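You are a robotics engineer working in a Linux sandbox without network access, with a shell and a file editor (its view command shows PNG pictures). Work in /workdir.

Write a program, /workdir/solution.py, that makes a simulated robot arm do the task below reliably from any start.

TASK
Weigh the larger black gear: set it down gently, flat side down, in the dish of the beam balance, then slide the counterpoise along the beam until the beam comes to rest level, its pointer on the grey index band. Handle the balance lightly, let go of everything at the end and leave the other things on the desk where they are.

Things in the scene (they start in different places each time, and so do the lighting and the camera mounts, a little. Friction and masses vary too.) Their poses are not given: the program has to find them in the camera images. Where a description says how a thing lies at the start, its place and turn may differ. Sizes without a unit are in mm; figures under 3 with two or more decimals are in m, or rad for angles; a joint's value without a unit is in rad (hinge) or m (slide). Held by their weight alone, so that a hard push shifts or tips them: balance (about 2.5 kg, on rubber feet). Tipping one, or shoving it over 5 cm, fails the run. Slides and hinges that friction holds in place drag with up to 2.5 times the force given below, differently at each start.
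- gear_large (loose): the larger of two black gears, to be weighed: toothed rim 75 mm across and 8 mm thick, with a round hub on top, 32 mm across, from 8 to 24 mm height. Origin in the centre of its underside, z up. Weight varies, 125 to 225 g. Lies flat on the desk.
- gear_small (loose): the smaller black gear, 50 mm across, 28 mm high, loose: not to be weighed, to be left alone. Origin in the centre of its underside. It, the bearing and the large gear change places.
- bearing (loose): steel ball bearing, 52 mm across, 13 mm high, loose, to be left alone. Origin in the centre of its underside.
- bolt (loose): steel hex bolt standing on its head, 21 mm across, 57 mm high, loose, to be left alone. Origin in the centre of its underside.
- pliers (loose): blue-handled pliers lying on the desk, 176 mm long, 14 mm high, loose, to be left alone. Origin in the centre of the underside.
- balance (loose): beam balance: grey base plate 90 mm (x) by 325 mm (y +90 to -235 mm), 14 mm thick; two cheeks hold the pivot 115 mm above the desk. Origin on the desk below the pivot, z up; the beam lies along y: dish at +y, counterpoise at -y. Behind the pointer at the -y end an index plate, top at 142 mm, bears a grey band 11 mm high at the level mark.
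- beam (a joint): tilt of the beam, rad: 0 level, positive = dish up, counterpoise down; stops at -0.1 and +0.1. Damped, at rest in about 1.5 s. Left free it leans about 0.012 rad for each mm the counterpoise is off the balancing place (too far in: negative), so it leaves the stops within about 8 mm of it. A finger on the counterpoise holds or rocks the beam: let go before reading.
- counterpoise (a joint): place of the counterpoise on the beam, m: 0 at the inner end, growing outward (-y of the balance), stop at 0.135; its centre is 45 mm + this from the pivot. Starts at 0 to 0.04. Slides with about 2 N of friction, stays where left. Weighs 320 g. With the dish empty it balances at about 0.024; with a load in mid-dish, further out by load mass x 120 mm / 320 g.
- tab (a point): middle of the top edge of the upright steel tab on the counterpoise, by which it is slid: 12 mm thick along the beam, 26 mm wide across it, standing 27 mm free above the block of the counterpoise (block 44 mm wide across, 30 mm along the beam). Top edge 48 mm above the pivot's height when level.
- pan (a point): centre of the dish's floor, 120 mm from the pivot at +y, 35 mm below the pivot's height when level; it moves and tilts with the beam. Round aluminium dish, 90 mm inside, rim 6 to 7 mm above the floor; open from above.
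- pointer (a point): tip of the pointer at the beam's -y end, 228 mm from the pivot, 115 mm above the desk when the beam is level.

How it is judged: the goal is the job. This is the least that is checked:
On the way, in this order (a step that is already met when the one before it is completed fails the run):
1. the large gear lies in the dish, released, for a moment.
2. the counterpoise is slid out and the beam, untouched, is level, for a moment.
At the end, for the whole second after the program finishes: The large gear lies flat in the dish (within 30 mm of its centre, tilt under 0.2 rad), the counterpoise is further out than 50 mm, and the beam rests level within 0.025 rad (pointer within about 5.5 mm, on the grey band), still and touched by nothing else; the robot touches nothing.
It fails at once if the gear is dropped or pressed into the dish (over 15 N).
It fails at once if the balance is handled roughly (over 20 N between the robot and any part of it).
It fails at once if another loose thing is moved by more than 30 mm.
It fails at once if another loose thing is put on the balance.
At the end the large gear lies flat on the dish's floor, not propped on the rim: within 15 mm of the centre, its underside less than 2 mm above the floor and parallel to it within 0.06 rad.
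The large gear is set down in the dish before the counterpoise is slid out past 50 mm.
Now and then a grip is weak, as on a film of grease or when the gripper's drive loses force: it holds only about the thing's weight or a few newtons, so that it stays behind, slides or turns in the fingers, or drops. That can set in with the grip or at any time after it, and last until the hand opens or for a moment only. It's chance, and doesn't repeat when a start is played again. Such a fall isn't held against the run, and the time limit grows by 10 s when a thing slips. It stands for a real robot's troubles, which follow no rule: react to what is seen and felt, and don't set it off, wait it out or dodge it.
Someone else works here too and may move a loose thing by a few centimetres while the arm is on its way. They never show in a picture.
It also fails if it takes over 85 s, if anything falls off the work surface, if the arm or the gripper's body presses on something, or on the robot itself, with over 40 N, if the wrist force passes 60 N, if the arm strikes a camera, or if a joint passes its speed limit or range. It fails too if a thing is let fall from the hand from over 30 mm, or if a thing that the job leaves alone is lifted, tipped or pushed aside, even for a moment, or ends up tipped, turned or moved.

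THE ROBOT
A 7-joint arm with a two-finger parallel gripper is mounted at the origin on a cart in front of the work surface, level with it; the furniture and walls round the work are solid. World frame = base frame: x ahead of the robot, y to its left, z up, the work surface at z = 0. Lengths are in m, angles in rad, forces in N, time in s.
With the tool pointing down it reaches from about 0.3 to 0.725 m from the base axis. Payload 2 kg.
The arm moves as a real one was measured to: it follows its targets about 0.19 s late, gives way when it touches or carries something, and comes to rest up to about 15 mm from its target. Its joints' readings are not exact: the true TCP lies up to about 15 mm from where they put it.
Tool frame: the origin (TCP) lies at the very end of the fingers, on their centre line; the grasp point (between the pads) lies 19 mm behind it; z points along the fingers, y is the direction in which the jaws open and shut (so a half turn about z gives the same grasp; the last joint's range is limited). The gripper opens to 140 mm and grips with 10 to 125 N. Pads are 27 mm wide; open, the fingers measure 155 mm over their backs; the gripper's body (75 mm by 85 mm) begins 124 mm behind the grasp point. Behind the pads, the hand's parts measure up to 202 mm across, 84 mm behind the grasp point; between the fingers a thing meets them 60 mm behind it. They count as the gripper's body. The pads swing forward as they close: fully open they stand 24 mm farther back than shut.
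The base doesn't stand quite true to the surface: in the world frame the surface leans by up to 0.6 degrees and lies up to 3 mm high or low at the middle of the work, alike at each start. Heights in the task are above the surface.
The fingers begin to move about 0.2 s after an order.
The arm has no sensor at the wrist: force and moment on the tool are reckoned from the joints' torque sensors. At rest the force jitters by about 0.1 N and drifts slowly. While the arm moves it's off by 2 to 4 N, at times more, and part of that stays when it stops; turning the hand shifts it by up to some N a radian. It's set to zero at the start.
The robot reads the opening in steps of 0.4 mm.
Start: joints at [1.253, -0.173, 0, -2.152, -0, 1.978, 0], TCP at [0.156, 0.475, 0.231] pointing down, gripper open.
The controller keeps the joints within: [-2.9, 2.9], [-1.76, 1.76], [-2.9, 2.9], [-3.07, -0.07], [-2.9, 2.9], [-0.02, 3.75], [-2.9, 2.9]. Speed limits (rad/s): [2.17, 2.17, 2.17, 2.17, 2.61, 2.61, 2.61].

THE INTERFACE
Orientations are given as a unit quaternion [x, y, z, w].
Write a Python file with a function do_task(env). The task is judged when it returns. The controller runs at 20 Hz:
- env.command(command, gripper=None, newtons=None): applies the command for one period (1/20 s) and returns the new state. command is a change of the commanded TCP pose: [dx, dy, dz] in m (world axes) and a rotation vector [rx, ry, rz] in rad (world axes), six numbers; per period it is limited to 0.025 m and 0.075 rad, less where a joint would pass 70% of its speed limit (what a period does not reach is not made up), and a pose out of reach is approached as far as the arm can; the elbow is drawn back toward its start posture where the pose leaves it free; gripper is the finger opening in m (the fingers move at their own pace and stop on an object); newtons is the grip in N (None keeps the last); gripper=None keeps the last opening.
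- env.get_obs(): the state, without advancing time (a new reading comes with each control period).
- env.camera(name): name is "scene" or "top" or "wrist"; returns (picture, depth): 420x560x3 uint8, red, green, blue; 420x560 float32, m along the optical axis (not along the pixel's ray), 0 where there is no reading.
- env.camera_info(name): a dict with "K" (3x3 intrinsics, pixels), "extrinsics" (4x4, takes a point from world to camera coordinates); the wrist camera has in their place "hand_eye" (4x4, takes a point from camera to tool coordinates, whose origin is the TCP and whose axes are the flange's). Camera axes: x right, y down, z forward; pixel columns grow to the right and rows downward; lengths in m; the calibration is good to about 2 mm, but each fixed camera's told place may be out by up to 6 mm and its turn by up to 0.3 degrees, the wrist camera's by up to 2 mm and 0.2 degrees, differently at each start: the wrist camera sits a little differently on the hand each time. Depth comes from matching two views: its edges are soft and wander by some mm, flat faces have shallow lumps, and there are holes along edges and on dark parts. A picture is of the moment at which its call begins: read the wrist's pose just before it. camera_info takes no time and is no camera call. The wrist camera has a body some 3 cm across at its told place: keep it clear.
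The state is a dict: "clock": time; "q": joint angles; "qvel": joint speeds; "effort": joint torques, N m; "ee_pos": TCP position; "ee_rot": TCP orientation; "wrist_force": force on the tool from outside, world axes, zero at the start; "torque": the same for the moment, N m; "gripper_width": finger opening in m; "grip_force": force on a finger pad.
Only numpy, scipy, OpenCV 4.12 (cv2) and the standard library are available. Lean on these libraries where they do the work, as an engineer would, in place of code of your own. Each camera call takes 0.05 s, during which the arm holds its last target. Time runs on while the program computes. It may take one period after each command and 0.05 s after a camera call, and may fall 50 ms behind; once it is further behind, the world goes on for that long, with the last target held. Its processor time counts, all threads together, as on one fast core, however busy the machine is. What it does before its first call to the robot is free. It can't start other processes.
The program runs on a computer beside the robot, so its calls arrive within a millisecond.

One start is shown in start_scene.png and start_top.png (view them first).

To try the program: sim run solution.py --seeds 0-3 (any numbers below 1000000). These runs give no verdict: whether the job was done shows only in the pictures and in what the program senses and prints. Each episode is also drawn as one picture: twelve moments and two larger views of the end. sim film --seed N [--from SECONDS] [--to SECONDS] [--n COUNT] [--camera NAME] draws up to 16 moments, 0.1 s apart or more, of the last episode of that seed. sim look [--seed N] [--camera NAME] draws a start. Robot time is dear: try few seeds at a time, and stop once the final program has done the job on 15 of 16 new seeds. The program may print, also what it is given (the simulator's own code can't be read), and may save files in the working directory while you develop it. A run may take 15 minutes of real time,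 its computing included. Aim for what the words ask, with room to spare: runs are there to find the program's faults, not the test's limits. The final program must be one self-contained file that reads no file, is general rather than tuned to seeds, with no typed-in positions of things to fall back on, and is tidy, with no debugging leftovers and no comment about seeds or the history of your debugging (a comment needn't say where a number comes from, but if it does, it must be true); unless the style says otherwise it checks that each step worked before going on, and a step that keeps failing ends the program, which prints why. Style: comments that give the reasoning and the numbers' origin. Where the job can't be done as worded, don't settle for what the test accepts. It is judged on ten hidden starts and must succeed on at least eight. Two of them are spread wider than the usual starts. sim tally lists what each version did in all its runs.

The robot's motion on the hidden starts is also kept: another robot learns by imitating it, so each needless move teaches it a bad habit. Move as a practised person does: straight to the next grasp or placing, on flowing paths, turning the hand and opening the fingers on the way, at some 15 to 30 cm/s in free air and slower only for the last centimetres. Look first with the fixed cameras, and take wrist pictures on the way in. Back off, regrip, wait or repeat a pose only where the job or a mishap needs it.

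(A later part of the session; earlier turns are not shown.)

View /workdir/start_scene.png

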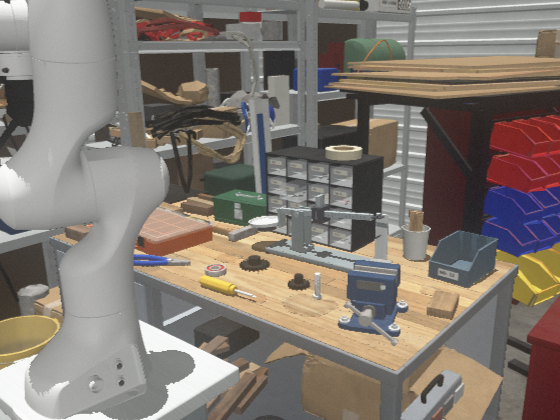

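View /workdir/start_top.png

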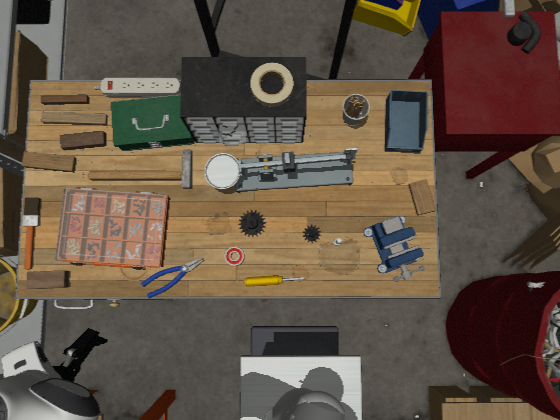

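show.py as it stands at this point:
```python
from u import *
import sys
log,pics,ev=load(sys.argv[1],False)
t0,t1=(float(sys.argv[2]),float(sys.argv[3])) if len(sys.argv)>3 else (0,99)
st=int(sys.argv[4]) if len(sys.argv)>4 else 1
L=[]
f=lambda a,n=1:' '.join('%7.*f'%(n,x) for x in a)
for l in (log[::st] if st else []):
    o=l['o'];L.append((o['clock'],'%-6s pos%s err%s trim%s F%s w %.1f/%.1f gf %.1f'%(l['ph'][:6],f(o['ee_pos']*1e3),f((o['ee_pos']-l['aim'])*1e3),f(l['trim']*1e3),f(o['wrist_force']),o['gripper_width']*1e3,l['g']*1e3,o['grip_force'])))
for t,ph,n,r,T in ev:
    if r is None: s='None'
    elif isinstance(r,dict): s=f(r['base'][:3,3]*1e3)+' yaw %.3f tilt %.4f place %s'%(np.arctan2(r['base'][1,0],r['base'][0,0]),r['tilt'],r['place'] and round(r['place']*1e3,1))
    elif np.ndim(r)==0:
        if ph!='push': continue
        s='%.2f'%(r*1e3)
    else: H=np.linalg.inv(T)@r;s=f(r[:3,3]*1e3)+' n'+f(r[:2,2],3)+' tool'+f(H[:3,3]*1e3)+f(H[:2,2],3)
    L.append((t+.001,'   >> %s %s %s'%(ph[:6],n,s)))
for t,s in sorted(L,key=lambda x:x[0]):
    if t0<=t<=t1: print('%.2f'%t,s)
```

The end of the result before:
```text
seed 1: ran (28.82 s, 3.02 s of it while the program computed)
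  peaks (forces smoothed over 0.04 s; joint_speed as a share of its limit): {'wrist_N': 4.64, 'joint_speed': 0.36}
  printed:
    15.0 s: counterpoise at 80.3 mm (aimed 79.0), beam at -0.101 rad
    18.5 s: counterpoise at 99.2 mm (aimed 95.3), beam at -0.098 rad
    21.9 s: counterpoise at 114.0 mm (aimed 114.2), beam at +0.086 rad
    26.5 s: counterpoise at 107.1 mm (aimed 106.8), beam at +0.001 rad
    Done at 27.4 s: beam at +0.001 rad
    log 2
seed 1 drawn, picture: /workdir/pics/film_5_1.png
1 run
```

```bash
cd /workdir; python3 show.py 2 2.6 11 2| grep -v spot_ | cut -c1-140
```

```bash
cd /workdir; python3 show.py 2 11 28 2| grep -v "spot_\|counterpoise_pl" | cut -c1-125
```

```text
2.65 pick_g pos  455.3    47.9   134.0 err   -5.1     6.2    19.9 trim   -3.0    12.0    -7.3 F   -2.8    -0.2     1.4 w 58.1/58.0 gf 0.0
2.65    >> pick_g fit_gear   474.0    29.9     7.8 n -0.015   0.006 tool   18.5    16.1   126.5 -0.009   0.005
2.80 pick_g pos  457.9    42.2   115.6 err  -10.8     7.7    18.1 trim   -1.4     8.8    -0.9 F   -4.9     1.6    -1.0 w 58.1/58.0 gf 0.0
2.90 pick_g pos  462.0    42.8   106.1 err   -9.2    10.4    26.7 trim   -0.0     3.2    -2.0 F   -5.7     2.0    -0.1 w 58.1/58.0 gf 0.0
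2.90    >> pick_g fit_gear   473.5    30.4     7.7 n -0.013   0.008 tool   11.3    10.9    98.6 -0.008   0.004
3.05 pick_g pos  468.4    38.7    90.6 err   -4.1     7.5    39.3 trim   -1.1     0.1    -7.0 F   -3.9     1.2     1.8 w 58.1/58.0 gf 0.0
3.15 pick_g pos  472.0    34.5    74.2 err   -0.9     3.6    35.4 trim   -2.4     3.6   -11.2 F   -3.4     1.4     1.2 w 58.1/58.0 gf 0.0
3.15    >> pick_g fit_gear   472.6    30.7     7.2 n -0.013   0.007 tool   -0.6     3.7    67.0  0.007  -0.006
3.30 pick_g pos  470.1    30.8    42.8 err   -2.5    -0.0    15.2 trim   -0.2     5.4    -3.2 F   -4.9    -0.4    -0.7 w 58.1/58.0 gf 0.0
3.40 pick_g pos  467.8    31.3    28.5 err   -4.7     0.5     5.0 trim    3.7     4.0     2.1 F   -4.9     0.7    -0.3 w 58.1/58.0 gf 0.0
3.50 pick_g pos  467.5    32.7    22.9 err   -5.0     1.9     2.0 trim    4.6     2.0     1.4 F   -4.1     1.8    -0.7 w 58.1/58.0 gf 0.0
3.60 pick_g pos  469.4    32.8    22.6 err   -3.0     2.0     3.4 trim    3.1     1.5    -2.9 F   -3.4     2.0    -0.1 w 58.1/58.0 gf 0.0
3.70 pick_g pos  471.3    31.6    22.5 err   -1.1     0.8     3.3 trim    1.3     2.2    -5.3 F   -4.0     1.5    -0.5 w 58.1/58.0 gf 0.0
3.80 pick_g pos  472.0    30.2    20.7 err   -0.4    -0.7     1.5 trim    1.2     3.3    -4.3 F   -4.0     2.2    -1.0 w 58.1/0.0 gf 0.0
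3.90 pick_g pos  471.7    30.3    18.7 err   -0.7    -0.5    -0.5 trim    1.7     2.8    -2.3 F   -4.4     2.0    -0.5 w 58.1/0.0 gf 0.0
4.00 pick_g pos  471.3    31.7    18.0 err   -1.1     0.9    -1.2 trim    2.6     0.7    -1.2 F   -4.4     2.2    -0.5 w 48.2/0.0 gf 0.0
4.10 pick_g pos  471.7    32.6    18.3 err   -0.7     1.8    -0.9 trim    2.6    -0.6    -1.4 F   -3.1     3.2    -2.0 w 28.5/0.0 gf 29.3
4.15    >> carry_ fit_gear   473.3    29.9     7.0 n -0.016   0.004 tool    1.3     2.3    11.4 -0.007   0.005
4.25 carry_ pos  471.9    32.1    18.2 err   -0.6     1.3    -7.0 trim   -5.9    -1.3     5.3 F   -4.8     3.0     0.7 w 28.5/0.0 gf 29.7
4.35 carry_ pos  472.0    31.9    18.6 err   -0.5     1.2   -16.8 trim   -3.8    -2.0     7.4 F   -4.8     2.5    -3.8 w 28.5/0.0 gf 29.3
4.40    >> carry_ fit_gear   473.3    29.0     8.2 n -0.015   0.009 tool    1.5     2.3    11.4 -0.007   0.000
4.50 carry_ pos  471.1    30.6    25.6 err   -1.5    -0.1   -34.6 trim    0.2    -1.4    10.8 F   -4.3     0.5    -4.2 w 28.5/0.0 gf 29.3
4.60 carry_ pos  472.1    30.3    37.4 err   -0.6    -0.4   -41.0 trim   -0.4    -1.2    14.0 F   -4.9     0.3    -4.7 w 28.5/0.0 gf 29.3
4.65    >> carry_ fit_gear   474.3    27.8    35.1 n -0.003   0.012 tool    1.6     2.5    11.3 -0.007   0.002
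4.75 carry_ pos  475.9    31.9    68.5 err    3.1     1.1   -27.5 trim   -1.6    -2.3    12.4 F   -3.4     1.5    -1.5 w 28.5/0.0 gf 29.3
4.85 carry_ pos  478.3    33.0    88.0 err    4.5    -1.4   -15.7 trim   -7.6    -5.7     4.5 F   -2.5     0.5     0.2 w 28.5/0.0 gf 29.3
4.90    >> carry_ fit_gear   479.8    30.3    83.6 n -0.013   0.019 tool    1.6     2.4    11.4 -0.008  -0.002
5.00 carry_ pos  476.2    33.3   103.4 err   -2.3   -17.7   -10.0 trim   -5.5    -4.0     1.1 F   -4.5    -0.9    -1.4 w 28.5/0.0 gf 29.3
5.10 carry_ pos  474.8    37.4   106.9 err   -8.9   -31.8   -11.1 trim    0.8     0.1     1.8 F   -4.3    -1.5    -1.9 w 28.5/0.0 gf 29.3
5.15    >> carry_ fit_gear   475.9    39.3    97.1 n -0.009   0.023 tool    1.4     3.1    11.4 -0.006   0.004
5.25 carry_ pos  477.5    59.9   114.1 err  -15.0   -40.9    -7.3 trim    4.5    -0.0     5.0 F   -4.6     1.3    -2.1 w 28.5/0.0 gf 29.3
5.35 carry_ pos  484.2    80.4   120.8 err  -14.2   -41.6    -1.4 trim    3.2    -3.4     0.3 F   -4.5    -0.8    -1.5 w 28.5/0.0 gf 29.3
5.40    >> carry_ fit_gear   489.9    88.1   112.3 n -0.009   0.043 tool    1.7     2.8    11.4 -0.010   0.006
5.40    >> carry_ fit_balance   621.0   120.0     9.4 yaw -0.017 tilt -0.0757 place None
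5.55 carry_ pos  498.0   123.9   124.1 err  -14.8   -27.8     0.2 trim    1.9    -3.9    -2.7 F   -3.1     2.9    -1.4 w 28.5/0.0 gf 29.3
5.65 carry_ pos  502.4   137.3   120.6 err  -24.8   -44.2    -4.1 trim    6.0    -1.9     4.6 F   -6.3    -0.9    -3.6 w 28.5/0.0 gf 29.3
5.65    >> carry_ fit_gear   503.9   134.3   109.3 n -0.003   0.068 tool    1.6     2.2    11.4 -0.005   0.004
5.65    >> carry_ fit_balance   620.7   120.0     9.7 yaw -0.007 tilt -0.0757 place None
5.85 carry_ pos  521.9   174.7   125.6 err  -25.0   -45.3     0.6 trim    7.3     1.1     1.5 F   -4.5     0.2    -2.1 w 28.5/0.0 gf 29.3
5.90    >> carry_ fit_gear   528.5   179.8   116.2 n -0.008   0.094 tool    1.5     3.1    11.4 -0.007   0.003
5.90    >> carry_ counterpoise_place None
5.90    >> carry_ fit_balance   622.3   117.5     9.7 yaw -0.014 tilt -0.0692 place None
6.00 carry_ pos  539.3   206.5   129.5 err  -26.8   -32.5     4.4 trim    5.2     5.4    -2.1 F   -5.4     0.7    -0.7 w 28.5/0.0 gf 29.3
6.10 carry_ pos  550.6   227.6   127.7 err  -27.5   -15.8     2.9 trim    4.2    -2.2    -2.2 F   -4.6     2.7    -1.8 w 28.5/0.0 gf 29.3
6.15    >> carry_ fit_gear   558.3   231.2   114.9 n -0.016   0.099 tool    1.4     3.1    11.4 -0.008   0.001
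6.15    >> carry_ fit_balance   623.2   117.8     9.7 yaw -0.011 tilt -0.0692 place None
6.25 carry_ pos  569.9   242.4   122.3 err  -28.5    -0.6    -1.2 trim    7.1     0.7     1.1 F   -5.1     2.6    -1.9 w 28.5/0.0 gf 29.3
6.35 carry_ pos  583.2   243.1   120.5 err  -28.2     1.1     0.9 trim    5.4     2.7     4.8 F   -6.5     1.5    -3.3 w 28.5/0.0 gf 29.3
6.40    >> carry_ fit_gear   592.3   238.2   109.9 n -0.011   0.101 tool    1.5     2.8    11.4 -0.007   0.004
6.40    >> carry_ counterpoise_place None
6.40    >> carry_ fit_balance   623.3   116.1     9.5 yaw -0.011 tilt -0.0664 place None
6.50 carry_ pos  606.5   240.2   121.9 err  -13.2     0.3     8.8 trim    6.6     3.4     2.3 F   -2.5     0.4    -1.4 w 28.5/0.0 gf 29.3
6.60 carry_ pos  618.3   238.9   119.7 err   -3.2     0.2    10.7 trim    6.2     6.4    -2.3 F   -1.8     1.2    -0.8 w 28.5/0.0 gf 29.3
6.65    >> carry_ fit_gear   622.6   234.8   105.5 n -0.018   0.104 tool    1.5     2.5    11.5 -0.009   0.001
6.65    >> carry_ counterpoise_place None
6.65    >> carry_ fit_balance   623.1   115.6     9.2 yaw -0.016 tilt -0.0691 place None
6.75 carry_ pos  621.6   238.3   108.4 err   -0.5     1.0     3.1 trim    5.6     7.8    -0.3 F   -3.7     1.5    -1.9 w 28.5/0.0 gf 29.3
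6.85 carry_ pos  621.0   238.1   102.4 err   -1.2     1.1    -2.7 trim    9.1     6.2     6.2 F   -3.5     2.3    -2.6 w 28.5/0.0 gf 29.3
6.90    >> set_do fit_gear   622.4   234.4    90.2 n -0.004   0.108 tool    1.3     2.2    11.4 -0.007   0.002
6.90    >> set_do counterpoise_place None
6.90    >> set_do fit_balance   623.3   115.4     9.3 yaw -0.016 tilt -0.0667 place None
7.00 set_do pos  623.8   237.5   102.9 err    1.4     0.9     3.9 trim    4.2     2.2     4.1 F   -2.8     1.7    -1.1 w 28.5/0.0 gf 29.3
7.10 set_do pos  625.3   236.6   103.9 err    2.7     0.2     8.6 trim   -0.4     2.2    -1.9 F   -2.7     1.1    -1.3 w 28.5/0.0 gf 29.3
7.15    >> set_do fit_gear   626.2   232.3    91.6 n -0.007   0.110 tool    1.3     2.5    11.5 -0.005  -0.001
7.15    >> set_do counterpoise_place None
7.15    >> set_do fit_balance   622.9   115.4     9.1 yaw -0.017 tilt -0.0659 place None
7.25 set_do pos  623.2   235.6    97.6 err    0.6    -0.8     6.2 trim    0.5     4.0    -1.4 F   -4.2     0.9    -1.6 w 28.5/0.0 gf 29.3
7.35 set_do pos  621.6   235.2    92.5 err   -1.0    -1.0     2.3 trim    3.8     4.4     2.1 F   -4.3    -0.2    -1.3 w 28.5/0.0 gf 29.3
7.45 set_do pos  621.5   235.0    89.9 err   -1.0    -1.0     0.7 trim    3.6     4.5     2.5 F   -4.4     0.7    -1.5 w 28.5/0.0 gf 29.3
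7.55 set_do pos  621.8   234.8    89.6 err   -0.8    -0.9     1.4 trim    3.3     4.7     1.1 F   -4.8     0.7    -0.9 w 28.5/0.0 gf 29.3
7.65 set_do pos  622.2   234.8    89.5 err   -0.4    -0.6     2.3 trim    3.0     4.6    -0.1 F   -4.5     0.6    -0.9 w 28.5/0.0 gf 29.3
7.75 set_do pos  622.6   235.0    88.9 err    0.0    -0.4     2.7 trim    2.8     4.2    -0.4 F   -4.3     0.5    -0.4 w 28.5/0.0 gf 29.3
7.85 set_do pos  622.9   234.9    87.9 err    0.3    -0.4     2.7 trim    2.6     4.1     0.1 F   -5.5     0.9     3.5 w 28.5/0.0 gf 29.8
7.95 set_do pos  622.9   234.9    87.9 err    0.0    -0.0    -0.0 trim    3.0     3.7     0.6 F   -5.2     0.5     3.0 w 28.5/58.0 gf 29.7
8.05 set_do pos  622.9   234.9    87.9 err    0.0    -0.0     0.0 trim    2.9     3.8     0.5 F   -5.3     0.9     2.9 w 28.5/58.0 gf 29.7
8.15 go_to_ pos  623.5   234.6    88.0 err    0.7    -0.4    -0.6 trim    2.0     3.6     1.0 F   -4.0     1.2     1.9 w 51.0/58.0 gf 0.0
8.25 go_to_ pos  623.9   233.9    88.1 err    1.1    -1.5    -5.8 trim   -4.0     2.4     4.3 F   -4.1     1.0     1.1 w 58.1/58.0 gf 0.0
8.35 go_to_ pos  624.4   234.1    89.0 err    1.7    -2.1   -15.1 trim   -3.7     4.5     8.5 F   -4.6     0.5     0.3 w 58.1/58.0 gf 0.0
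8.40    >> go_to_ counterpoise_place None
8.40    >> go_to_ fit_balance   623.0   115.5     9.1 yaw -0.014 tilt -0.0974 place None
8.40    >> go_to_ fit_gear   624.0   231.6    76.9 n -0.014   0.106 tool   -1.2     1.5    14.3 -0.008   0.002
8.50 go_to_ pos  625.7   236.2    99.5 err    3.3     0.2   -29.3 trim   -6.6     5.4     8.6 F   -4.0     1.0     0.2 w 58.1/58.0 gf 0.0
8.60 go_to_ pos  625.5   237.6   112.6 err    3.2     4.5   -36.4 trim   -7.7     3.7     7.7 F   -4.3     1.7    -1.1 w 58.1/58.0 gf 0.0
8.65    >> go_to_ counterpoise_place None
8.65    >> go_to_ fit_balance   623.3   115.2     9.2 yaw -0.016 tilt -0.0978 place None
8.75 go_to_ pos  623.8   237.0   141.7 err    1.7    11.2   -27.8 trim   -7.5     2.8     6.3 F   -4.0     1.9     0.3 w 58.1/58.0 gf 0.0
8.85 go_to_ pos  623.5   233.9   160.3 err    1.5    17.8   -19.4 trim  -13.9    -1.6    -0.3 F   -4.3     2.3     1.5 w 58.1/58.0 gf 0.0
8.90    >> go_to_ counterpoise_place None
8.90    >> go_to_ fit_balance   623.4   115.1     9.2 yaw -0.016 tilt -0.1004 place None
9.00 go_to_ pos  623.4   220.9   178.9 err    1.9    31.2   -14.4 trim  -10.1     0.3    -1.6 F   -4.4     1.8     0.4 w 58.1/58.0 gf 0.0
9.10 go_to_ pos  624.1   207.3   185.6 err    2.9    38.7   -14.2 trim   -8.2     4.0     1.4 F   -4.0     1.7    -0.4 w 58.1/58.0 gf 0.0
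9.15    >> go_to_ fit_balance   623.2   114.0     9.3 yaw -0.016 tilt -0.0990 place 17.8
9.25 go_to_ pos  624.8   177.4   195.7 err    4.3    41.1   -10.6 trim   -8.8     4.3     3.9 F   -3.6     1.3    -0.1 w 58.1/58.0 gf 0.0
9.35 go_to_ pos  624.8   155.8   203.3 err    4.7    41.3    -5.5 trim  -10.7     6.6     0.8 F   -3.9     2.4     0.7 w 58.1/58.0 gf 0.0
9.40    >> go_to_ fit_balance   622.1   113.5     8.8 yaw -0.017 tilt -0.0999 place 18.5
9.50 go_to_ pos  620.7   121.2   210.3 err    1.5    37.1     4.3 trim   -9.2     8.1    -1.3 F   -3.3    -0.5     0.9 w 58.1/58.0 gf 0.0
9.60 go_to_ pos  618.2   101.3   210.4 err   -0.6    30.9    10.9 trim   -4.9     9.1    -1.3 F   -4.0     1.6     1.2 w 58.1/58.0 gf 0.0
9.65    >> go_to_ fit_balance   621.0   113.7     8.4 yaw -0.018 tilt -0.1001 place 20.5
9.75 go_to_ pos  618.1    76.8   202.9 err   -0.0    18.7    18.3 trim   -4.7     7.8    -0.5 F   -4.5     0.7     1.7 w 58.1/58.0 gf 0.0
9.85 go_to_ pos  617.9    66.1   195.1 err    0.1    10.9    18.7 trim   -4.0     7.6    -1.0 F   -4.9     0.1     0.9 w 58.1/58.0 gf 0.0
9.90    >> go_to_ fit_balance   620.2   113.1     8.2 yaw -0.016 tilt -0.1006 place 20.7
10.00 go_to_ pos  615.6    57.7   180.9 err   -1.8     4.0    11.4 trim   -2.2     7.2    -2.2 F   -4.5    -0.1    -1.2 w 58.1/58.0 gf 0.0
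10.10 go_to_ pos  613.9    56.2   173.9 err   -3.3     2.9     7.2 trim    1.9     5.9    -2.0 F   -4.2     0.2    -0.3 w 58.1/58.0 gf 0.0
10.20 go_to_ pos  614.1    56.0   169.6 err   -2.9     2.9     4.8 trim    2.3     4.8    -2.5 F   -3.0     0.3     0.5 w 58.1/58.0 gf 0.0
10.30 push   pos  615.3    55.5   166.8 err   -1.7     3.2     2.1 trim    0.5     4.1    -2.6 F   -3.3     0.3     0.0 w 58.1/53.5 gf 0.0
10.30    >> push counterpoise_place 19.88
10.30    >> push fit_balance   619.8   112.6     8.1 yaw -0.016 tilt -0.1005 place 19.9
10.45 push   pos  615.7    54.0   164.6 err   -1.1     4.7    -0.5 trim   -0.4     4.7    -1.4 F   -3.2     0.8     0.6 w 58.1/40.0 gf 0.0
10.55 push   pos  615.7    52.5   164.6 err   -0.9     5.2    -0.9 trim   -0.7     4.2    -1.2 F   -3.2     1.1     0.5 w 53.5/31.0 gf 0.0
10.55    >> push counterpoise_place 20.54
10.55    >> push fit_balance   619.7   113.0     8.1 yaw -0.015 tilt -0.1007 place 20.5
10.70 push   pos  616.0    49.9   164.6 err   -0.5     8.6    -1.3 trim   -1.8     3.8     0.6 F   -3.3     1.2    -0.0 w 35.6/24.0 gf 0.0
10.80 push   pos  616.2    47.0   164.6 err   -0.1     9.7    -1.5 trim   -2.7     3.1     1.6 F   -3.0     0.9     0.3 w 31.0/24.0 gf 0.2
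10.80    >> push counterpoise_place 20.44
10.80    >> push fit_balance   619.4   112.6     8.0 yaw -0.014 tilt -0.1005 place 20.4
10.95 push   pos  616.2    45.3   165.4 err    0.1    18.5    -1.0 trim   -3.2    -0.0     1.8 F   -2.7     4.6    -1.9 w 23.9/24.0 gf 1.5
```

```text
11.05 push   pos  616.2    42.0   165.6 err    0.2    22.2    -1.0 trim   -2.8    -2.9     2.2 F   -3.2     6.2     0.0 w 23.
11.05    >> push fit_balance   619.5   112.4     7.9 yaw -0.015 tilt -0.1004 place 29.0
11.20 push   pos  615.7    29.5   166.5 err   -0.0    20.2    -0.4 trim   -2.4     0.2     1.6 F   -4.5     4.1     0.0 w 23.
11.30 push   pos  615.3    20.6   166.8 err   -0.3    18.0    -0.3 trim   -2.0     2.6     1.5 F   -4.6     2.9    -1.0 w 23.
11.30    >> push fit_balance   618.8   112.0     7.6 yaw -0.014 tilt -0.0886 place 49.5
11.45 push   pos  614.9    11.4   166.4 err   -0.4    15.8    -0.7 trim   -1.6     1.9     2.1 F   -3.9     3.4    -0.4 w 23.
11.55 push   pos  614.8     7.4   166.3 err   -0.4    14.9    -1.0 trim   -1.5    -1.0     2.6 F   -4.2     4.2    -0.4 w 23.
11.55    >> push fit_balance   618.6   111.6     7.5 yaw -0.013 tilt -0.0728 place 61.3
11.70 push   pos  614.5     0.4   166.0 err   -0.4    12.3    -1.3 trim   -1.3     0.1     3.0 F   -5.2     3.5    -1.2 w 23.
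11.70    >> push fit_balance   618.3   111.2     7.4 yaw -0.013 tilt -0.0653 place 67.5
11.80    >> push fit_balance   618.3   111.2     7.4 yaw -0.013 tilt -0.0624 place 71.6
11.90 push   pos  614.3    -6.3   166.0 err   -0.5     8.2    -1.3 trim   -1.0     1.7     3.4 F   -5.3     2.9    -1.5 w 23.
11.90    >> push fit_balance   618.2   111.1     7.4 yaw -0.013 tilt -0.0609 place 74.0
12.00    >> push fit_balance   618.2   111.2     7.3 yaw -0.014 tilt -0.0618 place 75.1
12.15 push   pos  614.3    -7.4   166.4 err   -0.3     8.8    -0.9 trim   -0.9    -0.2     3.6 F   -5.3     3.0    -1.5 w 23.
12.15    >> push fit_balance   618.2   111.0     7.4 yaw -0.013 tilt -0.0636 place 75.4
12.31    >> push fit_balance   618.1   111.0     7.4 yaw -0.012 tilt -0.0644 place 76.2
12.41 push   pos  614.2    -9.6   166.5 err   -0.2     8.5    -0.9 trim   -0.9    -1.0     3.7 F   -5.5     3.0    -0.9 w 23.
12.41    >> push fit_balance   618.1   111.0     7.3 yaw -0.013 tilt -0.0629 place 77.5
12.51    >> push fit_balance   618.0   111.0     7.3 yaw -0.012 tilt -0.0628 place 79.1
12.61 read_b pos  614.1   -12.4   166.5 err   -0.0    -0.5     0.0 trim   -1.0     4.9     3.3 F   -5.8     3.6     0.0 w 23.
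12.71 read_b pos  614.2   -11.5   166.5 err    0.1     0.5     0.0 trim   -1.0     4.9     3.4 F   -4.2    -0.1     0.8 w 23.
12.81 read_b pos  614.4    -8.6   167.0 err    0.3     3.4     0.6 trim   -1.4     0.5     2.8 F   -4.8     0.7     0.3 w 33.
12.86    >> read_b fit_balance   618.1   111.1     7.3 yaw -0.013 tilt -0.1002 place 79.9
13.03 read_b pos  614.6    -9.2   167.7 err    0.5     2.8     1.3 trim   -1.6    -2.0     2.1 F   -4.4     0.1     0.6 w 58.
13.03    >> read_b fit_balance   618.1   111.2     7.3 yaw -0.013 tilt -0.1007 place 80.3
13.13    >> read_b fit_balance   618.0   111.2     7.2 yaw -0.013 tilt -0.1002 place 80.4
13.28 read_b pos  614.5   -11.3   167.7 err    0.4     0.7     1.3 trim   -1.7     1.4     1.7 F   -4.4     0.2     0.5 w 58.
13.28    >> read_b fit_balance   617.9   111.3     7.2 yaw -0.011 tilt -0.1001 place 80.4
13.43    >> read_b fit_balance   618.2   111.0     7.2 yaw -0.014 tilt -0.1008 place 80.2
13.58 read_b pos  614.6    -8.2   167.5 err    0.5     3.7     1.0 trim   -1.9    -2.6     1.3 F   -4.0     0.2     1.0 w 58.
13.58    >> read_b fit_balance   618.0   111.5     7.3 yaw -0.012 tilt -0.1003 place 80.7
13.73    >> read_b fit_balance   618.1   111.0     7.3 yaw -0.012 tilt -0.1008 place 80.2
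13.90 read_b pos  614.4   -12.1   167.2 err    0.3    -0.2     0.7 trim   -2.0    -2.8     1.3 F   -3.9     1.6    -0.2 w 58.
13.90    >> read_b fit_balance   617.9   110.6     7.2 yaw -0.012 tilt -0.1002 place 79.7
14.08    >> read_b fit_balance   618.0   110.8     7.2 yaw -0.013 tilt -0.1006 place 79.9
14.25 read_b pos  614.4   -10.9   167.1 err    0.3     1.1     0.6 trim   -2.0    -0.7     1.2 F   -3.6     1.4     0.1 w 58.
14.25    >> read_b fit_balance   618.1   110.9     7.3 yaw -0.013 tilt -0.1004 place 80.0
14.42    >> read_b fit_balance   618.0   111.1     7.3 yaw -0.013 tilt -0.1002 place 80.3
14.57 read_b pos  614.3   -10.7   166.9 err    0.2     1.3     0.5 trim   -2.1    -4.8     1.0 F   -4.3     1.3    -0.3 w 58.
14.57    >> read_b fit_balance   618.0   111.2     7.3 yaw -0.013 tilt -0.1006 place 80.3
14.73    >> read_b fit_balance   618.0   110.8     7.3 yaw -0.013 tilt -0.1003 place 80.3
14.88 read_b pos  614.2   -13.5   166.8 err    0.1    -1.5     0.4 trim   -2.1    -1.6     1.1 F   -3.9     1.8    -0.1 w 58.
14.88    >> read_b fit_balance   617.9   111.0     7.2 yaw -0.013 tilt -0.1002 place 80.3
14.98    >> read_b fit_balance   618.0   110.9     7.2 yaw -0.013 tilt -0.1006 place 80.3
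15.18 push   pos  614.3   -11.1   166.8 err    0.2     3.6     0.2 trim   -2.1    -4.1     1.1 F   -4.1     0.5     0.0 w 58.
15.23    >> push fit_balance   618.0   111.2     7.3 yaw -0.014 tilt -0.1005 place 80.3
15.33 push   pos  614.2   -12.9   166.8 err    0.1     4.8     0.0 trim   -2.2    -4.1     1.1 F   -4.2     0.7    -0.5 w 53.
15.33    >> push fit_balance   618.0   110.9     7.3 yaw -0.013 tilt -0.1008 place 79.9
15.48 push   pos  614.1   -17.0   166.8 err    0.1     6.3    -0.1 trim   -2.0    -2.1     1.3 F   -3.8     0.7     0.1 w 40.
15.58 push   pos  614.0   -18.0   166.6 err   -0.0     7.4    -0.4 trim   -1.9    -4.1     1.5 F   -3.6     3.0    -1.3 w 31.
15.58    >> push fit_balance   617.8   110.8     7.2 yaw -0.013 tilt -0.0903 place 84.0
15.68    >> push fit_balance   617.8   110.6     7.2 yaw -0.013 tilt -0.0855 place 87.1
15.78 push   pos  614.0   -19.6   166.6 err    0.0     9.6    -0.5 trim   -2.0    -8.3     1.8 F   -4.1     4.2    -2.0 w 23.
15.78    >> push fit_balance   617.8   110.5     7.2 yaw -0.013 tilt -0.0836 place 88.0
15.88    >> push fit_balance   617.7   110.6     7.1 yaw -0.013 tilt -0.0812 place 91.3
16.03 push   pos  613.6   -28.0   166.6 err   -0.2     2.9    -0.6 trim   -2.0    -6.1     2.1 F   -5.6     3.3    -1.3 w 23.
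16.03    >> push fit_balance   617.7   110.6     7.1 yaw -0.013 tilt -0.0781 place 96.5
16.18 read_b pos  613.6   -29.3   166.6 err   -0.0    -0.3    -0.0 trim   -2.1    -2.2     1.7 F   -5.0     2.0    -0.6 w 23.
16.28 read_b pos  613.6   -28.8   166.6 err    0.0     0.3    -0.0 trim   -2.2    -4.1     1.8 F   -5.3     0.4    -0.1 w 23.
16.38 read_b pos  613.6   -29.0   166.6 err   -0.0     0.0    -0.0 trim   -2.1    -4.1     1.8 F   -5.3     0.1     0.3 w 46.
16.38    >> read_b fit_balance   617.6   110.8     7.1 yaw -0.013 tilt -0.0842 place 97.7
16.54    >> read_b fit_balance   617.7   111.1     7.1 yaw -0.013 tilt -0.0916 place 98.2
16.71 read_b pos  613.5   -30.0   166.6 err   -0.1    -0.9    -0.0 trim   -2.1    -3.1     1.8 F   -5.4     0.4     0.3 w 58.
16.71    >> read_b fit_balance   617.6   111.4     7.0 yaw -0.013 tilt -0.0998 place 98.6
16.88    >> read_b fit_balance   617.5   111.6     7.1 yaw -0.012 tilt -0.1000 place 98.4
17.03 read_b pos  613.6   -29.0   166.6 err   -0.0    -0.0    -0.0 trim   -2.1    -3.8     1.8 F   -5.4     0.0     0.5 w 58.
17.03    >> read_b fit_balance   617.5   111.6     7.0 yaw -0.012 tilt -0.0988 place 98.7
17.20    >> read_b fit_balance   617.5   111.9     7.1 yaw -0.011 tilt -0.0977 place 98.8
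17.30 read_b pos  613.5   -29.8   166.6 err   -0.1    -0.7    -0.0 trim   -2.1    -3.5     1.8 F   -5.8     0.6     0.5 w 58.
17.30    >> read_b fit_balance   617.5   111.8     7.0 yaw -0.011 tilt -0.0980 place 99.0
17.40    >> read_b fit_balance   617.5   112.0     7.1 yaw -0.012 tilt -0.0967 place 98.9
17.57 read_b pos  613.6   -29.4   166.5 err   -0.0    -0.3    -0.0 trim   -2.0    -2.7     1.8 F   -5.4     0.4     0.5 w 58.
17.57    >> read_b fit_balance   617.6   112.0     7.1 yaw -0.012 tilt -0.0970 place 99.1
17.67    >> read_b fit_balance   617.7   112.3     7.1 yaw -0.012 tilt -0.0976 place 99.1
17.77 read_b pos  613.6   -28.8   166.5 err   -0.0     0.3    -0.0 trim   -2.1    -3.9     1.9 F   -5.4     0.6     0.2 w 58.
17.77    >> read_b fit_balance   617.6   112.2     7.0 yaw -0.012 tilt -0.0972 place 99.3
17.87    >> read_b fit_balance   617.5   112.1     7.1 yaw -0.012 tilt -0.0979 place 99.1
17.97 read_b pos  613.5   -29.7   166.5 err   -0.1    -0.7    -0.1 trim   -2.0    -3.2     1.9 F   -5.2     1.0     0.4 w 58.
17.97    >> read_b fit_balance   617.6   111.9     7.0 yaw -0.012 tilt -0.0979 place 98.8
18.07    >> read_b fit_balance   617.5   111.9     7.1 yaw -0.011 tilt -0.0986 place 98.8
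18.17 read_b pos  613.5   -29.5   166.5 err   -0.1    -0.5    -0.1 trim   -2.0    -2.4     1.9 F   -5.3     0.5     0.6 w 58.
18.17    >> read_b fit_balance   617.5   111.8     7.0 yaw -0.011 tilt -0.0980 place 99.0
18.27    >> read_b fit_balance   617.5   112.0     7.1 yaw -0.011 tilt -0.0987 place 98.9
18.37 read_b pos  613.6   -28.5   166.5 err   -0.0     0.5    -0.1 trim   -2.0    -3.7     1.9 F   -5.1     0.2     0.9 w 58.
18.37    >> read_b fit_balance   617.6   112.0     7.1 yaw -0.012 tilt -0.0981 place 99.3
18.42    >> read_b fit_balance   617.7   112.2     7.0 yaw -0.012 tilt -0.0984 place 99.2
18.57 push   pos  613.5   -29.5   166.5 err   -0.1     1.3    -0.2 trim   -1.7    -3.1     2.0 F   -5.4     0.2     0.8 w 58.
18.67 push   pos  613.5   -30.3   166.5 err   -0.2     2.5    -0.3 trim   -1.4    -2.6     2.1 F   -4.9     0.1     0.5 w 58.
18.67    >> push fit_balance   617.4   112.2     7.1 yaw -0.011 tilt -0.0982 place 99.3
18.77    >> push fit_balance   617.5   111.9     7.0 yaw -0.013 tilt -0.0978 place 99.2
18.87 push   pos  613.4   -32.3   166.5 err   -0.2     6.5    -0.5 trim   -0.8    -3.2     2.3 F   -4.5     0.1     0.4 w 40.
18.97 push   pos  613.3   -34.0   166.5 err   -0.2     7.8    -0.6 trim   -0.5    -4.4     2.6 F   -4.3     1.1    -1.3 w 32.
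19.02    >> push fit_balance   617.6   111.6     7.0 yaw -0.014 tilt -0.0924 place 101.3
19.12 push   pos  613.2   -36.0   166.5 err   -0.2     9.4    -0.7 trim   -0.1    -5.7     2.8 F   -4.4     3.1    -0.9 w 23.
19.12    >> push fit_balance   617.4   111.9     6.9 yaw -0.012 tilt -0.0866 place 106.2
19.22    >> push fit_balance   617.4   111.5     6.9 yaw -0.014 tilt -0.0843 place 107.7
19.32 push   pos  612.9   -40.9   166.5 err   -0.4     6.5    -0.8 trim    0.0    -7.4     3.1 F   -2.3     3.2    -1.5 w 23.
19.32    >> push fit_balance   617.2   111.7     6.8 yaw -0.013 tilt -0.0824 place 110.9
19.42    >> push fit_balance   617.3   111.7     6.8 yaw -0.014 tilt -0.0817 place 113.1
19.52 read_b pos  612.6   -45.3   166.5 err   -0.0    -0.6     0.0 trim   -0.3    -3.1     2.8 F   -1.9     2.1    -1.6 w 23.
19.62 read_b pos  612.7   -44.9   166.5 err    0.0    -0.2     0.0 trim   -0.3    -2.5     2.9 F   -3.5    -0.3    -0.2 w 23.
19.72 read_b pos  612.7   -44.3   166.5 err    0.1     0.5     0.0 trim   -0.4    -3.9     2.9 F   -4.2    -0.3    -0.0 w 33.
19.77    >> read_b fit_balance   617.3   111.9     6.8 yaw -0.012 tilt -0.0423 place 115.0
19.87 read_b pos  612.7   -44.6   166.5 err    0.0     0.1     0.0 trim   -0.4    -3.8     2.9 F   -3.9    -0.7    -0.4 w 58.
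19.87    >> read_b fit_balance   617.2   111.8     6.9 yaw -0.015 tilt -0.0014 place 115.0
20.03    >> read_b fit_balance   617.2   111.8     6.8 yaw -0.014 tilt 0.0635 place 114.2
20.12 read_b pos  612.6   -45.0   166.5 err   -0.0    -0.3     0.0 trim   -0.3    -3.0     2.9 F   -4.1    -0.7    -0.2 w 58.
20.13    >> read_b fit_balance   617.3   111.8     6.8 yaw -0.015 tilt 0.0957 place 113.9
20.28    >> read_b fit_balance   617.2   111.8     6.9 yaw -0.015 tilt 0.0904 place 114.4
20.38 read_b pos  612.7   -44.4   166.5 err    0.0     0.3    -0.0 trim   -0.4    -3.5     2.9 F   -3.7    -0.7    -0.4 w 58.
20.38    >> read_b fit_balance   617.1   111.9     6.9 yaw -0.014 tilt 0.0840 place 114.1
20.55    >> read_b fit_balance   617.2   111.8     6.9 yaw -0.013 tilt 0.0791 place 114.4
20.70 read_b pos  612.6   -45.0   166.5 err   -0.0    -0.2    -0.0 trim   -0.4    -3.4     2.9 F   -3.9    -1.0    -0.1 w 58.
20.70    >> read_b fit_balance   617.2   111.8     6.8 yaw -0.014 tilt 0.0782 place 114.3
20.80    >> read_b fit_balance   617.2   111.8     6.8 yaw -0.014 tilt 0.0798 place 114.4
20.95 read_b pos  612.7   -44.7   166.5 err    0.0     0.0    -0.0 trim   -0.4    -2.9     2.9 F   -4.1    -1.3    -0.2 w 58.
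20.95    >> read_b fit_balance   617.3   112.0     6.8 yaw -0.015 tilt 0.0833 place 114.2
21.05    >> read_b fit_balance   617.2   112.1     6.8 yaw -0.015 tilt 0.0852 place 114.3
21.22 read_b pos  612.7   -44.5   166.5 err    0.0     0.3    -0.0 trim   -0.4    -3.8     2.9 F   -3.6    -1.5     0.0 w 58.
21.22    >> read_b fit_balance   617.2   111.8     6.8 yaw -0.014 tilt 0.0881 place 114.0
21.38    >> read_b fit_balance   617.3   112.0     6.8 yaw -0.015 tilt 0.0883 place 114.2
21.52 read_b pos  612.6   -45.2   166.5 err   -0.0    -0.5    -0.0 trim   -0.4    -2.9     2.9 F   -4.0    -1.0     0.1 w 58.
21.53    >> read_b fit_balance   617.2   112.1     6.8 yaw -0.014 tilt 0.0889 place 114.2
21.68    >> read_b fit_balance   617.3   112.0     6.8 yaw -0.013 tilt 0.0878 place 114.4
21.78 read_b pos  612.7   -44.4   166.5 err    0.0     0.4    -0.0 trim   -0.4    -3.4     2.9 F   -3.9    -0.9    -0.1 w 58.
21.78    >> read_b fit_balance   617.3   111.6     6.8 yaw -0.015 tilt 0.0877 place 114.1
21.89    >> read_b fit_balance   617.3   111.8     6.8 yaw -0.015 tilt 0.0864 place 114.0
22.10 push   pos  612.7   -44.8   166.5 err   -0.2    -0.0     6.8 trim    1.7    -3.4    -1.0 F   -4.0    -0.8     0.1 w 58.
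22.20 push   pos  612.9   -45.0   166.1 err   -0.1    -0.1    12.9 trim    3.7    -3.4    -3.2 F   -4.3    -1.2     0.9 w 58.
22.30 push   pos  614.0   -45.0   162.3 err    0.9    -0.1    13.2 trim    2.4    -3.5    -5.4 F   -4.0    -0.6     1.7 w 58.
22.40 push   pos  614.4   -45.0   155.0 err    1.3    -0.0     8.4 trim    1.7    -3.5    -4.3 F   -4.1     0.3     0.9 w 58.
22.50 push   pos  613.8   -45.1   147.7 err    0.6    -0.1     2.8 trim    2.4    -3.4    -1.4 F   -4.2     0.4     0.5 w 58.
22.60 push   pos  613.2   -45.2   144.0 err    0.0    -1.0    -1.6 trim    2.1    -3.2     0.8 F   -4.2     1.1     0.8 w 58.
22.60    >> push fit_balance   616.8   111.8     6.8 yaw -0.014 tilt 0.0863 place 113.8
22.70    >> push fit_balance   616.8   111.9     6.7 yaw -0.014 tilt 0.0869 place 113.7
22.86 push   pos  613.3   -43.8   143.8 err    0.2    -3.1    -3.2 trim   -0.6    -2.7    -0.1 F   -3.9     1.0     1.5 w 52.
22.86    >> push fit_balance   616.9   112.2     6.7 yaw -0.013 tilt 0.0860 place 114.2
22.96    >> push fit_balance   616.8   112.1     6.8 yaw -0.012 tilt 0.0860 place 114.3
23.06 push   pos  613.6   -41.2   143.9 err    0.4    -4.8    -4.1 trim   -2.8    -1.4     3.4 F   -4.5     1.4     1.2 w 36.
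23.06    >> push fit_balance   616.9   112.2     6.8 yaw -0.011 tilt 0.0859 place 114.1
23.16    >> push fit_balance   617.1   112.6     7.0 yaw -0.013 tilt 0.0859 place 113.3
23.26 push   pos  614.5   -39.1   146.6 err    1.3    -5.6    -2.5 trim   -5.0    -2.0     4.5 F   -4.8    -0.1     0.6 w 23.
23.26    >> push fit_balance   617.0   112.3     6.9 yaw -0.012 tilt 0.0765 place 112.8
23.36    >> push fit_balance   617.1   112.2     6.9 yaw -0.012 tilt 0.0660 place 112.9
23.46 push   pos  615.1   -38.3   149.5 err    1.9    -7.3    -0.3 trim   -7.6     1.7     3.0 F   -4.8    -1.4     0.9 w 23.
23.46    >> push fit_balance   617.1   112.4     7.0 yaw -0.014 tilt 0.0580 place 113.1
23.56    >> push fit_balance   617.2   112.5     7.0 yaw -0.013 tilt 0.0535 place 113.0
23.71 push   pos  615.1   -37.2   150.8 err    1.8    -9.0     0.3 trim   -8.9     3.5     3.0 F   -3.8    -1.8     0.9 w 23.
23.71    >> push fit_balance   617.2   112.3     7.0 yaw -0.014 tilt 0.0496 place 111.8
23.81    >> push fit_balance   617.2   112.2     7.0 yaw -0.014 tilt 0.0490 place 110.8
23.91 push   pos  615.2   -34.4   151.4 err    1.9    -8.2     0.2 trim   -9.7     3.7     3.5 F   -3.7    -2.3     0.6 w 23.
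23.91    >> push fit_balance   617.2   112.3     7.0 yaw -0.013 tilt 0.0479 place 109.0
24.01    >> push fit_balance   617.3   112.3     7.0 yaw -0.014 tilt 0.0432 place 106.9
24.11 read_b pos  615.3   -31.5   152.7 err    0.0     0.4     0.4 trim   -8.9    -1.9     3.9 F   -4.0    -2.2     0.2 w 23.
24.21 read_b pos  615.3   -31.8   153.3 err    0.0     0.2     0.9 trim   -8.9    -2.5     2.8 F   -3.9     0.6    -0.1 w 23.
24.31 read_b pos  615.3   -32.2   153.3 err   -0.0    -0.3     0.9 trim   -8.9    -1.6     2.9 F   -4.0     0.8    -0.0 w 33.
24.36    >> read_b fit_balance   617.2   112.2     7.0 yaw -0.012 tilt 0.0262 place 106.9
24.46 read_b pos  615.3   -32.3   153.3 err   -0.0    -0.4     0.9 trim   -8.9    -1.6     2.7 F   -4.2     1.0    -0.1 w 58.
24.46    >> read_b fit_balance   617.2   112.0     7.0 yaw -0.011 tilt 0.0168 place 106.4
24.61    >> read_b fit_balance   617.5   112.1     7.0 yaw -0.013 tilt 0.0041 place 106.7
24.76 read_b pos  615.3   -32.3   153.3 err   -0.0    -0.4     0.9 trim   -8.9    -1.6     2.4 F   -4.0     1.2    -0.2 w 58.
24.76    >> read_b fit_balance   617.5   112.0     7.1 yaw -0.013 tilt -0.0043 place 106.9
24.86    >> read_b fit_balance   617.4   112.3     7.0 yaw -0.012 tilt -0.0076 place 107.0
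24.96 read_b pos  615.3   -32.3   153.3 err   -0.0    -0.4     0.9 trim   -8.9    -1.5     2.0 F   -3.7     1.2     0.1 w 58.
24.96    >> read_b fit_balance   617.4   112.2     7.0 yaw -0.013 tilt -0.0073 place 107.3
25.06    >> read_b fit_balance   617.4   112.2     7.0 yaw -0.013 tilt -0.0066 place 106.6
25.16 read_b pos  615.3   -32.3   153.3 err   -0.0    -0.4     0.9 trim   -8.9    -1.4     1.7 F   -3.8     1.1    -0.3 w 58.
25.16    >> read_b fit_balance   617.3   111.9     7.0 yaw -0.012 tilt -0.0051 place 106.3
25.31    >> read_b fit_balance   617.4   112.2     7.0 yaw -0.012 tilt -0.0019 place 107.1
25.47 read_b pos  615.3   -32.3   153.3 err   -0.0    -0.4     0.9 trim   -8.9    -1.3     1.4 F   -4.0     1.2    -0.1 w 58.
25.47    >> read_b fit_balance   617.3   112.1     7.0 yaw -0.013 tilt 0.0015 place 106.8
25.62    >> read_b fit_balance   617.2   112.1     7.0 yaw -0.012 tilt 0.0030 place 106.3
25.77 read_b pos  615.3   -32.3   153.3 err   -0.0    -0.4     0.9 trim   -8.9    -1.2     1.0 F   -3.7     1.2     0.1 w 58.
25.78    >> read_b fit_balance   617.4   111.9     7.0 yaw -0.013 tilt 0.0038 place 106.4
25.93    >> read_b fit_balance   617.4   111.9     7.0 yaw -0.013 tilt 0.0028 place 106.7
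26.03 read_b pos  615.3   -32.3   153.3 err   -0.0    -0.4     0.9 trim   -8.9    -1.1     0.7 F   -3.9     1.2     0.1 w 58.
26.03    >> read_b fit_balance   617.3   112.1     7.0 yaw -0.012 tilt 0.0023 place 106.9
26.18    >> read_b fit_balance   617.3   112.3     7.0 yaw -0.012 tilt 0.0018 place 107.0
26.28 read_b pos  615.3   -32.3   153.3 err   -0.0    -0.4     0.9 trim   -8.9    -1.0     0.4 F   -3.8     1.2    -0.1 w 58.
26.28    >> read_b fit_balance   617.4   112.2     7.0 yaw -0.013 tilt 0.0015 place 107.2
26.38    >> read_b fit_balance   617.5   112.2     7.0 yaw -0.013 tilt 0.0006 place 107.0
26.43    >> read_b fit_balance   617.5   112.1     7.0 yaw -0.013 tilt 0.0012 place 107.1
26.53 withdr pos  615.0   -32.3   153.0 err   -0.3    -0.4    -0.1 trim   -8.4    -0.9     0.7 F   -3.9     0.8    -0.3 w 58.
26.63 withdr pos  615.0   -32.3   153.0 err   -0.3    -0.4    -5.4 trim   -5.1    -1.0     3.0 F   -3.8     1.1    -0.1 w 58.
26.73 withdr pos  615.2   -32.3   153.4 err   -0.1    -0.4   -15.2 trim   -5.1    -1.0     4.0 F   -3.8     0.8    -0.8 w 58.
26.83 withdr pos  615.3   -32.3   157.2 err    0.0    -0.4   -24.4 trim   -5.5    -0.9     5.9 F   -3.8     1.0    -1.2 w 58.
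26.93 withdr pos  615.3   -32.4   167.0 err    0.0    -0.5   -23.3 trim   -5.3    -0.8     6.6 F   -3.7     0.4    -2.1 w 58.
27.03 withdr pos  615.9   -32.5   180.6 err    0.6    -0.6   -15.2 trim   -6.0    -0.7     4.1 F   -3.8     1.6    -0.0 w 58.
27.13 withdr pos  616.5   -32.6   192.3 err    1.2    -0.7    -6.9 trim   -6.9    -0.6     1.0 F   -3.3    -0.4     0.1 w 58.
27.23 withdr pos  616.4   -32.6   198.2 err    1.1    -0.7    -3.2 trim   -7.0    -0.6     0.3 F   -3.6    -0.3    -0.6 w 58.
27.33 withdr pos  615.8   -32.6   199.4 err    0.5    -0.7    -2.9 trim   -6.4    -0.5     2.8 F   -3.8    -0.1    -1.2 w 58.
27.33    >> withdr fit_balance   617.5   109.2     7.2 yaw -0.013 tilt 0.0014 place None
```

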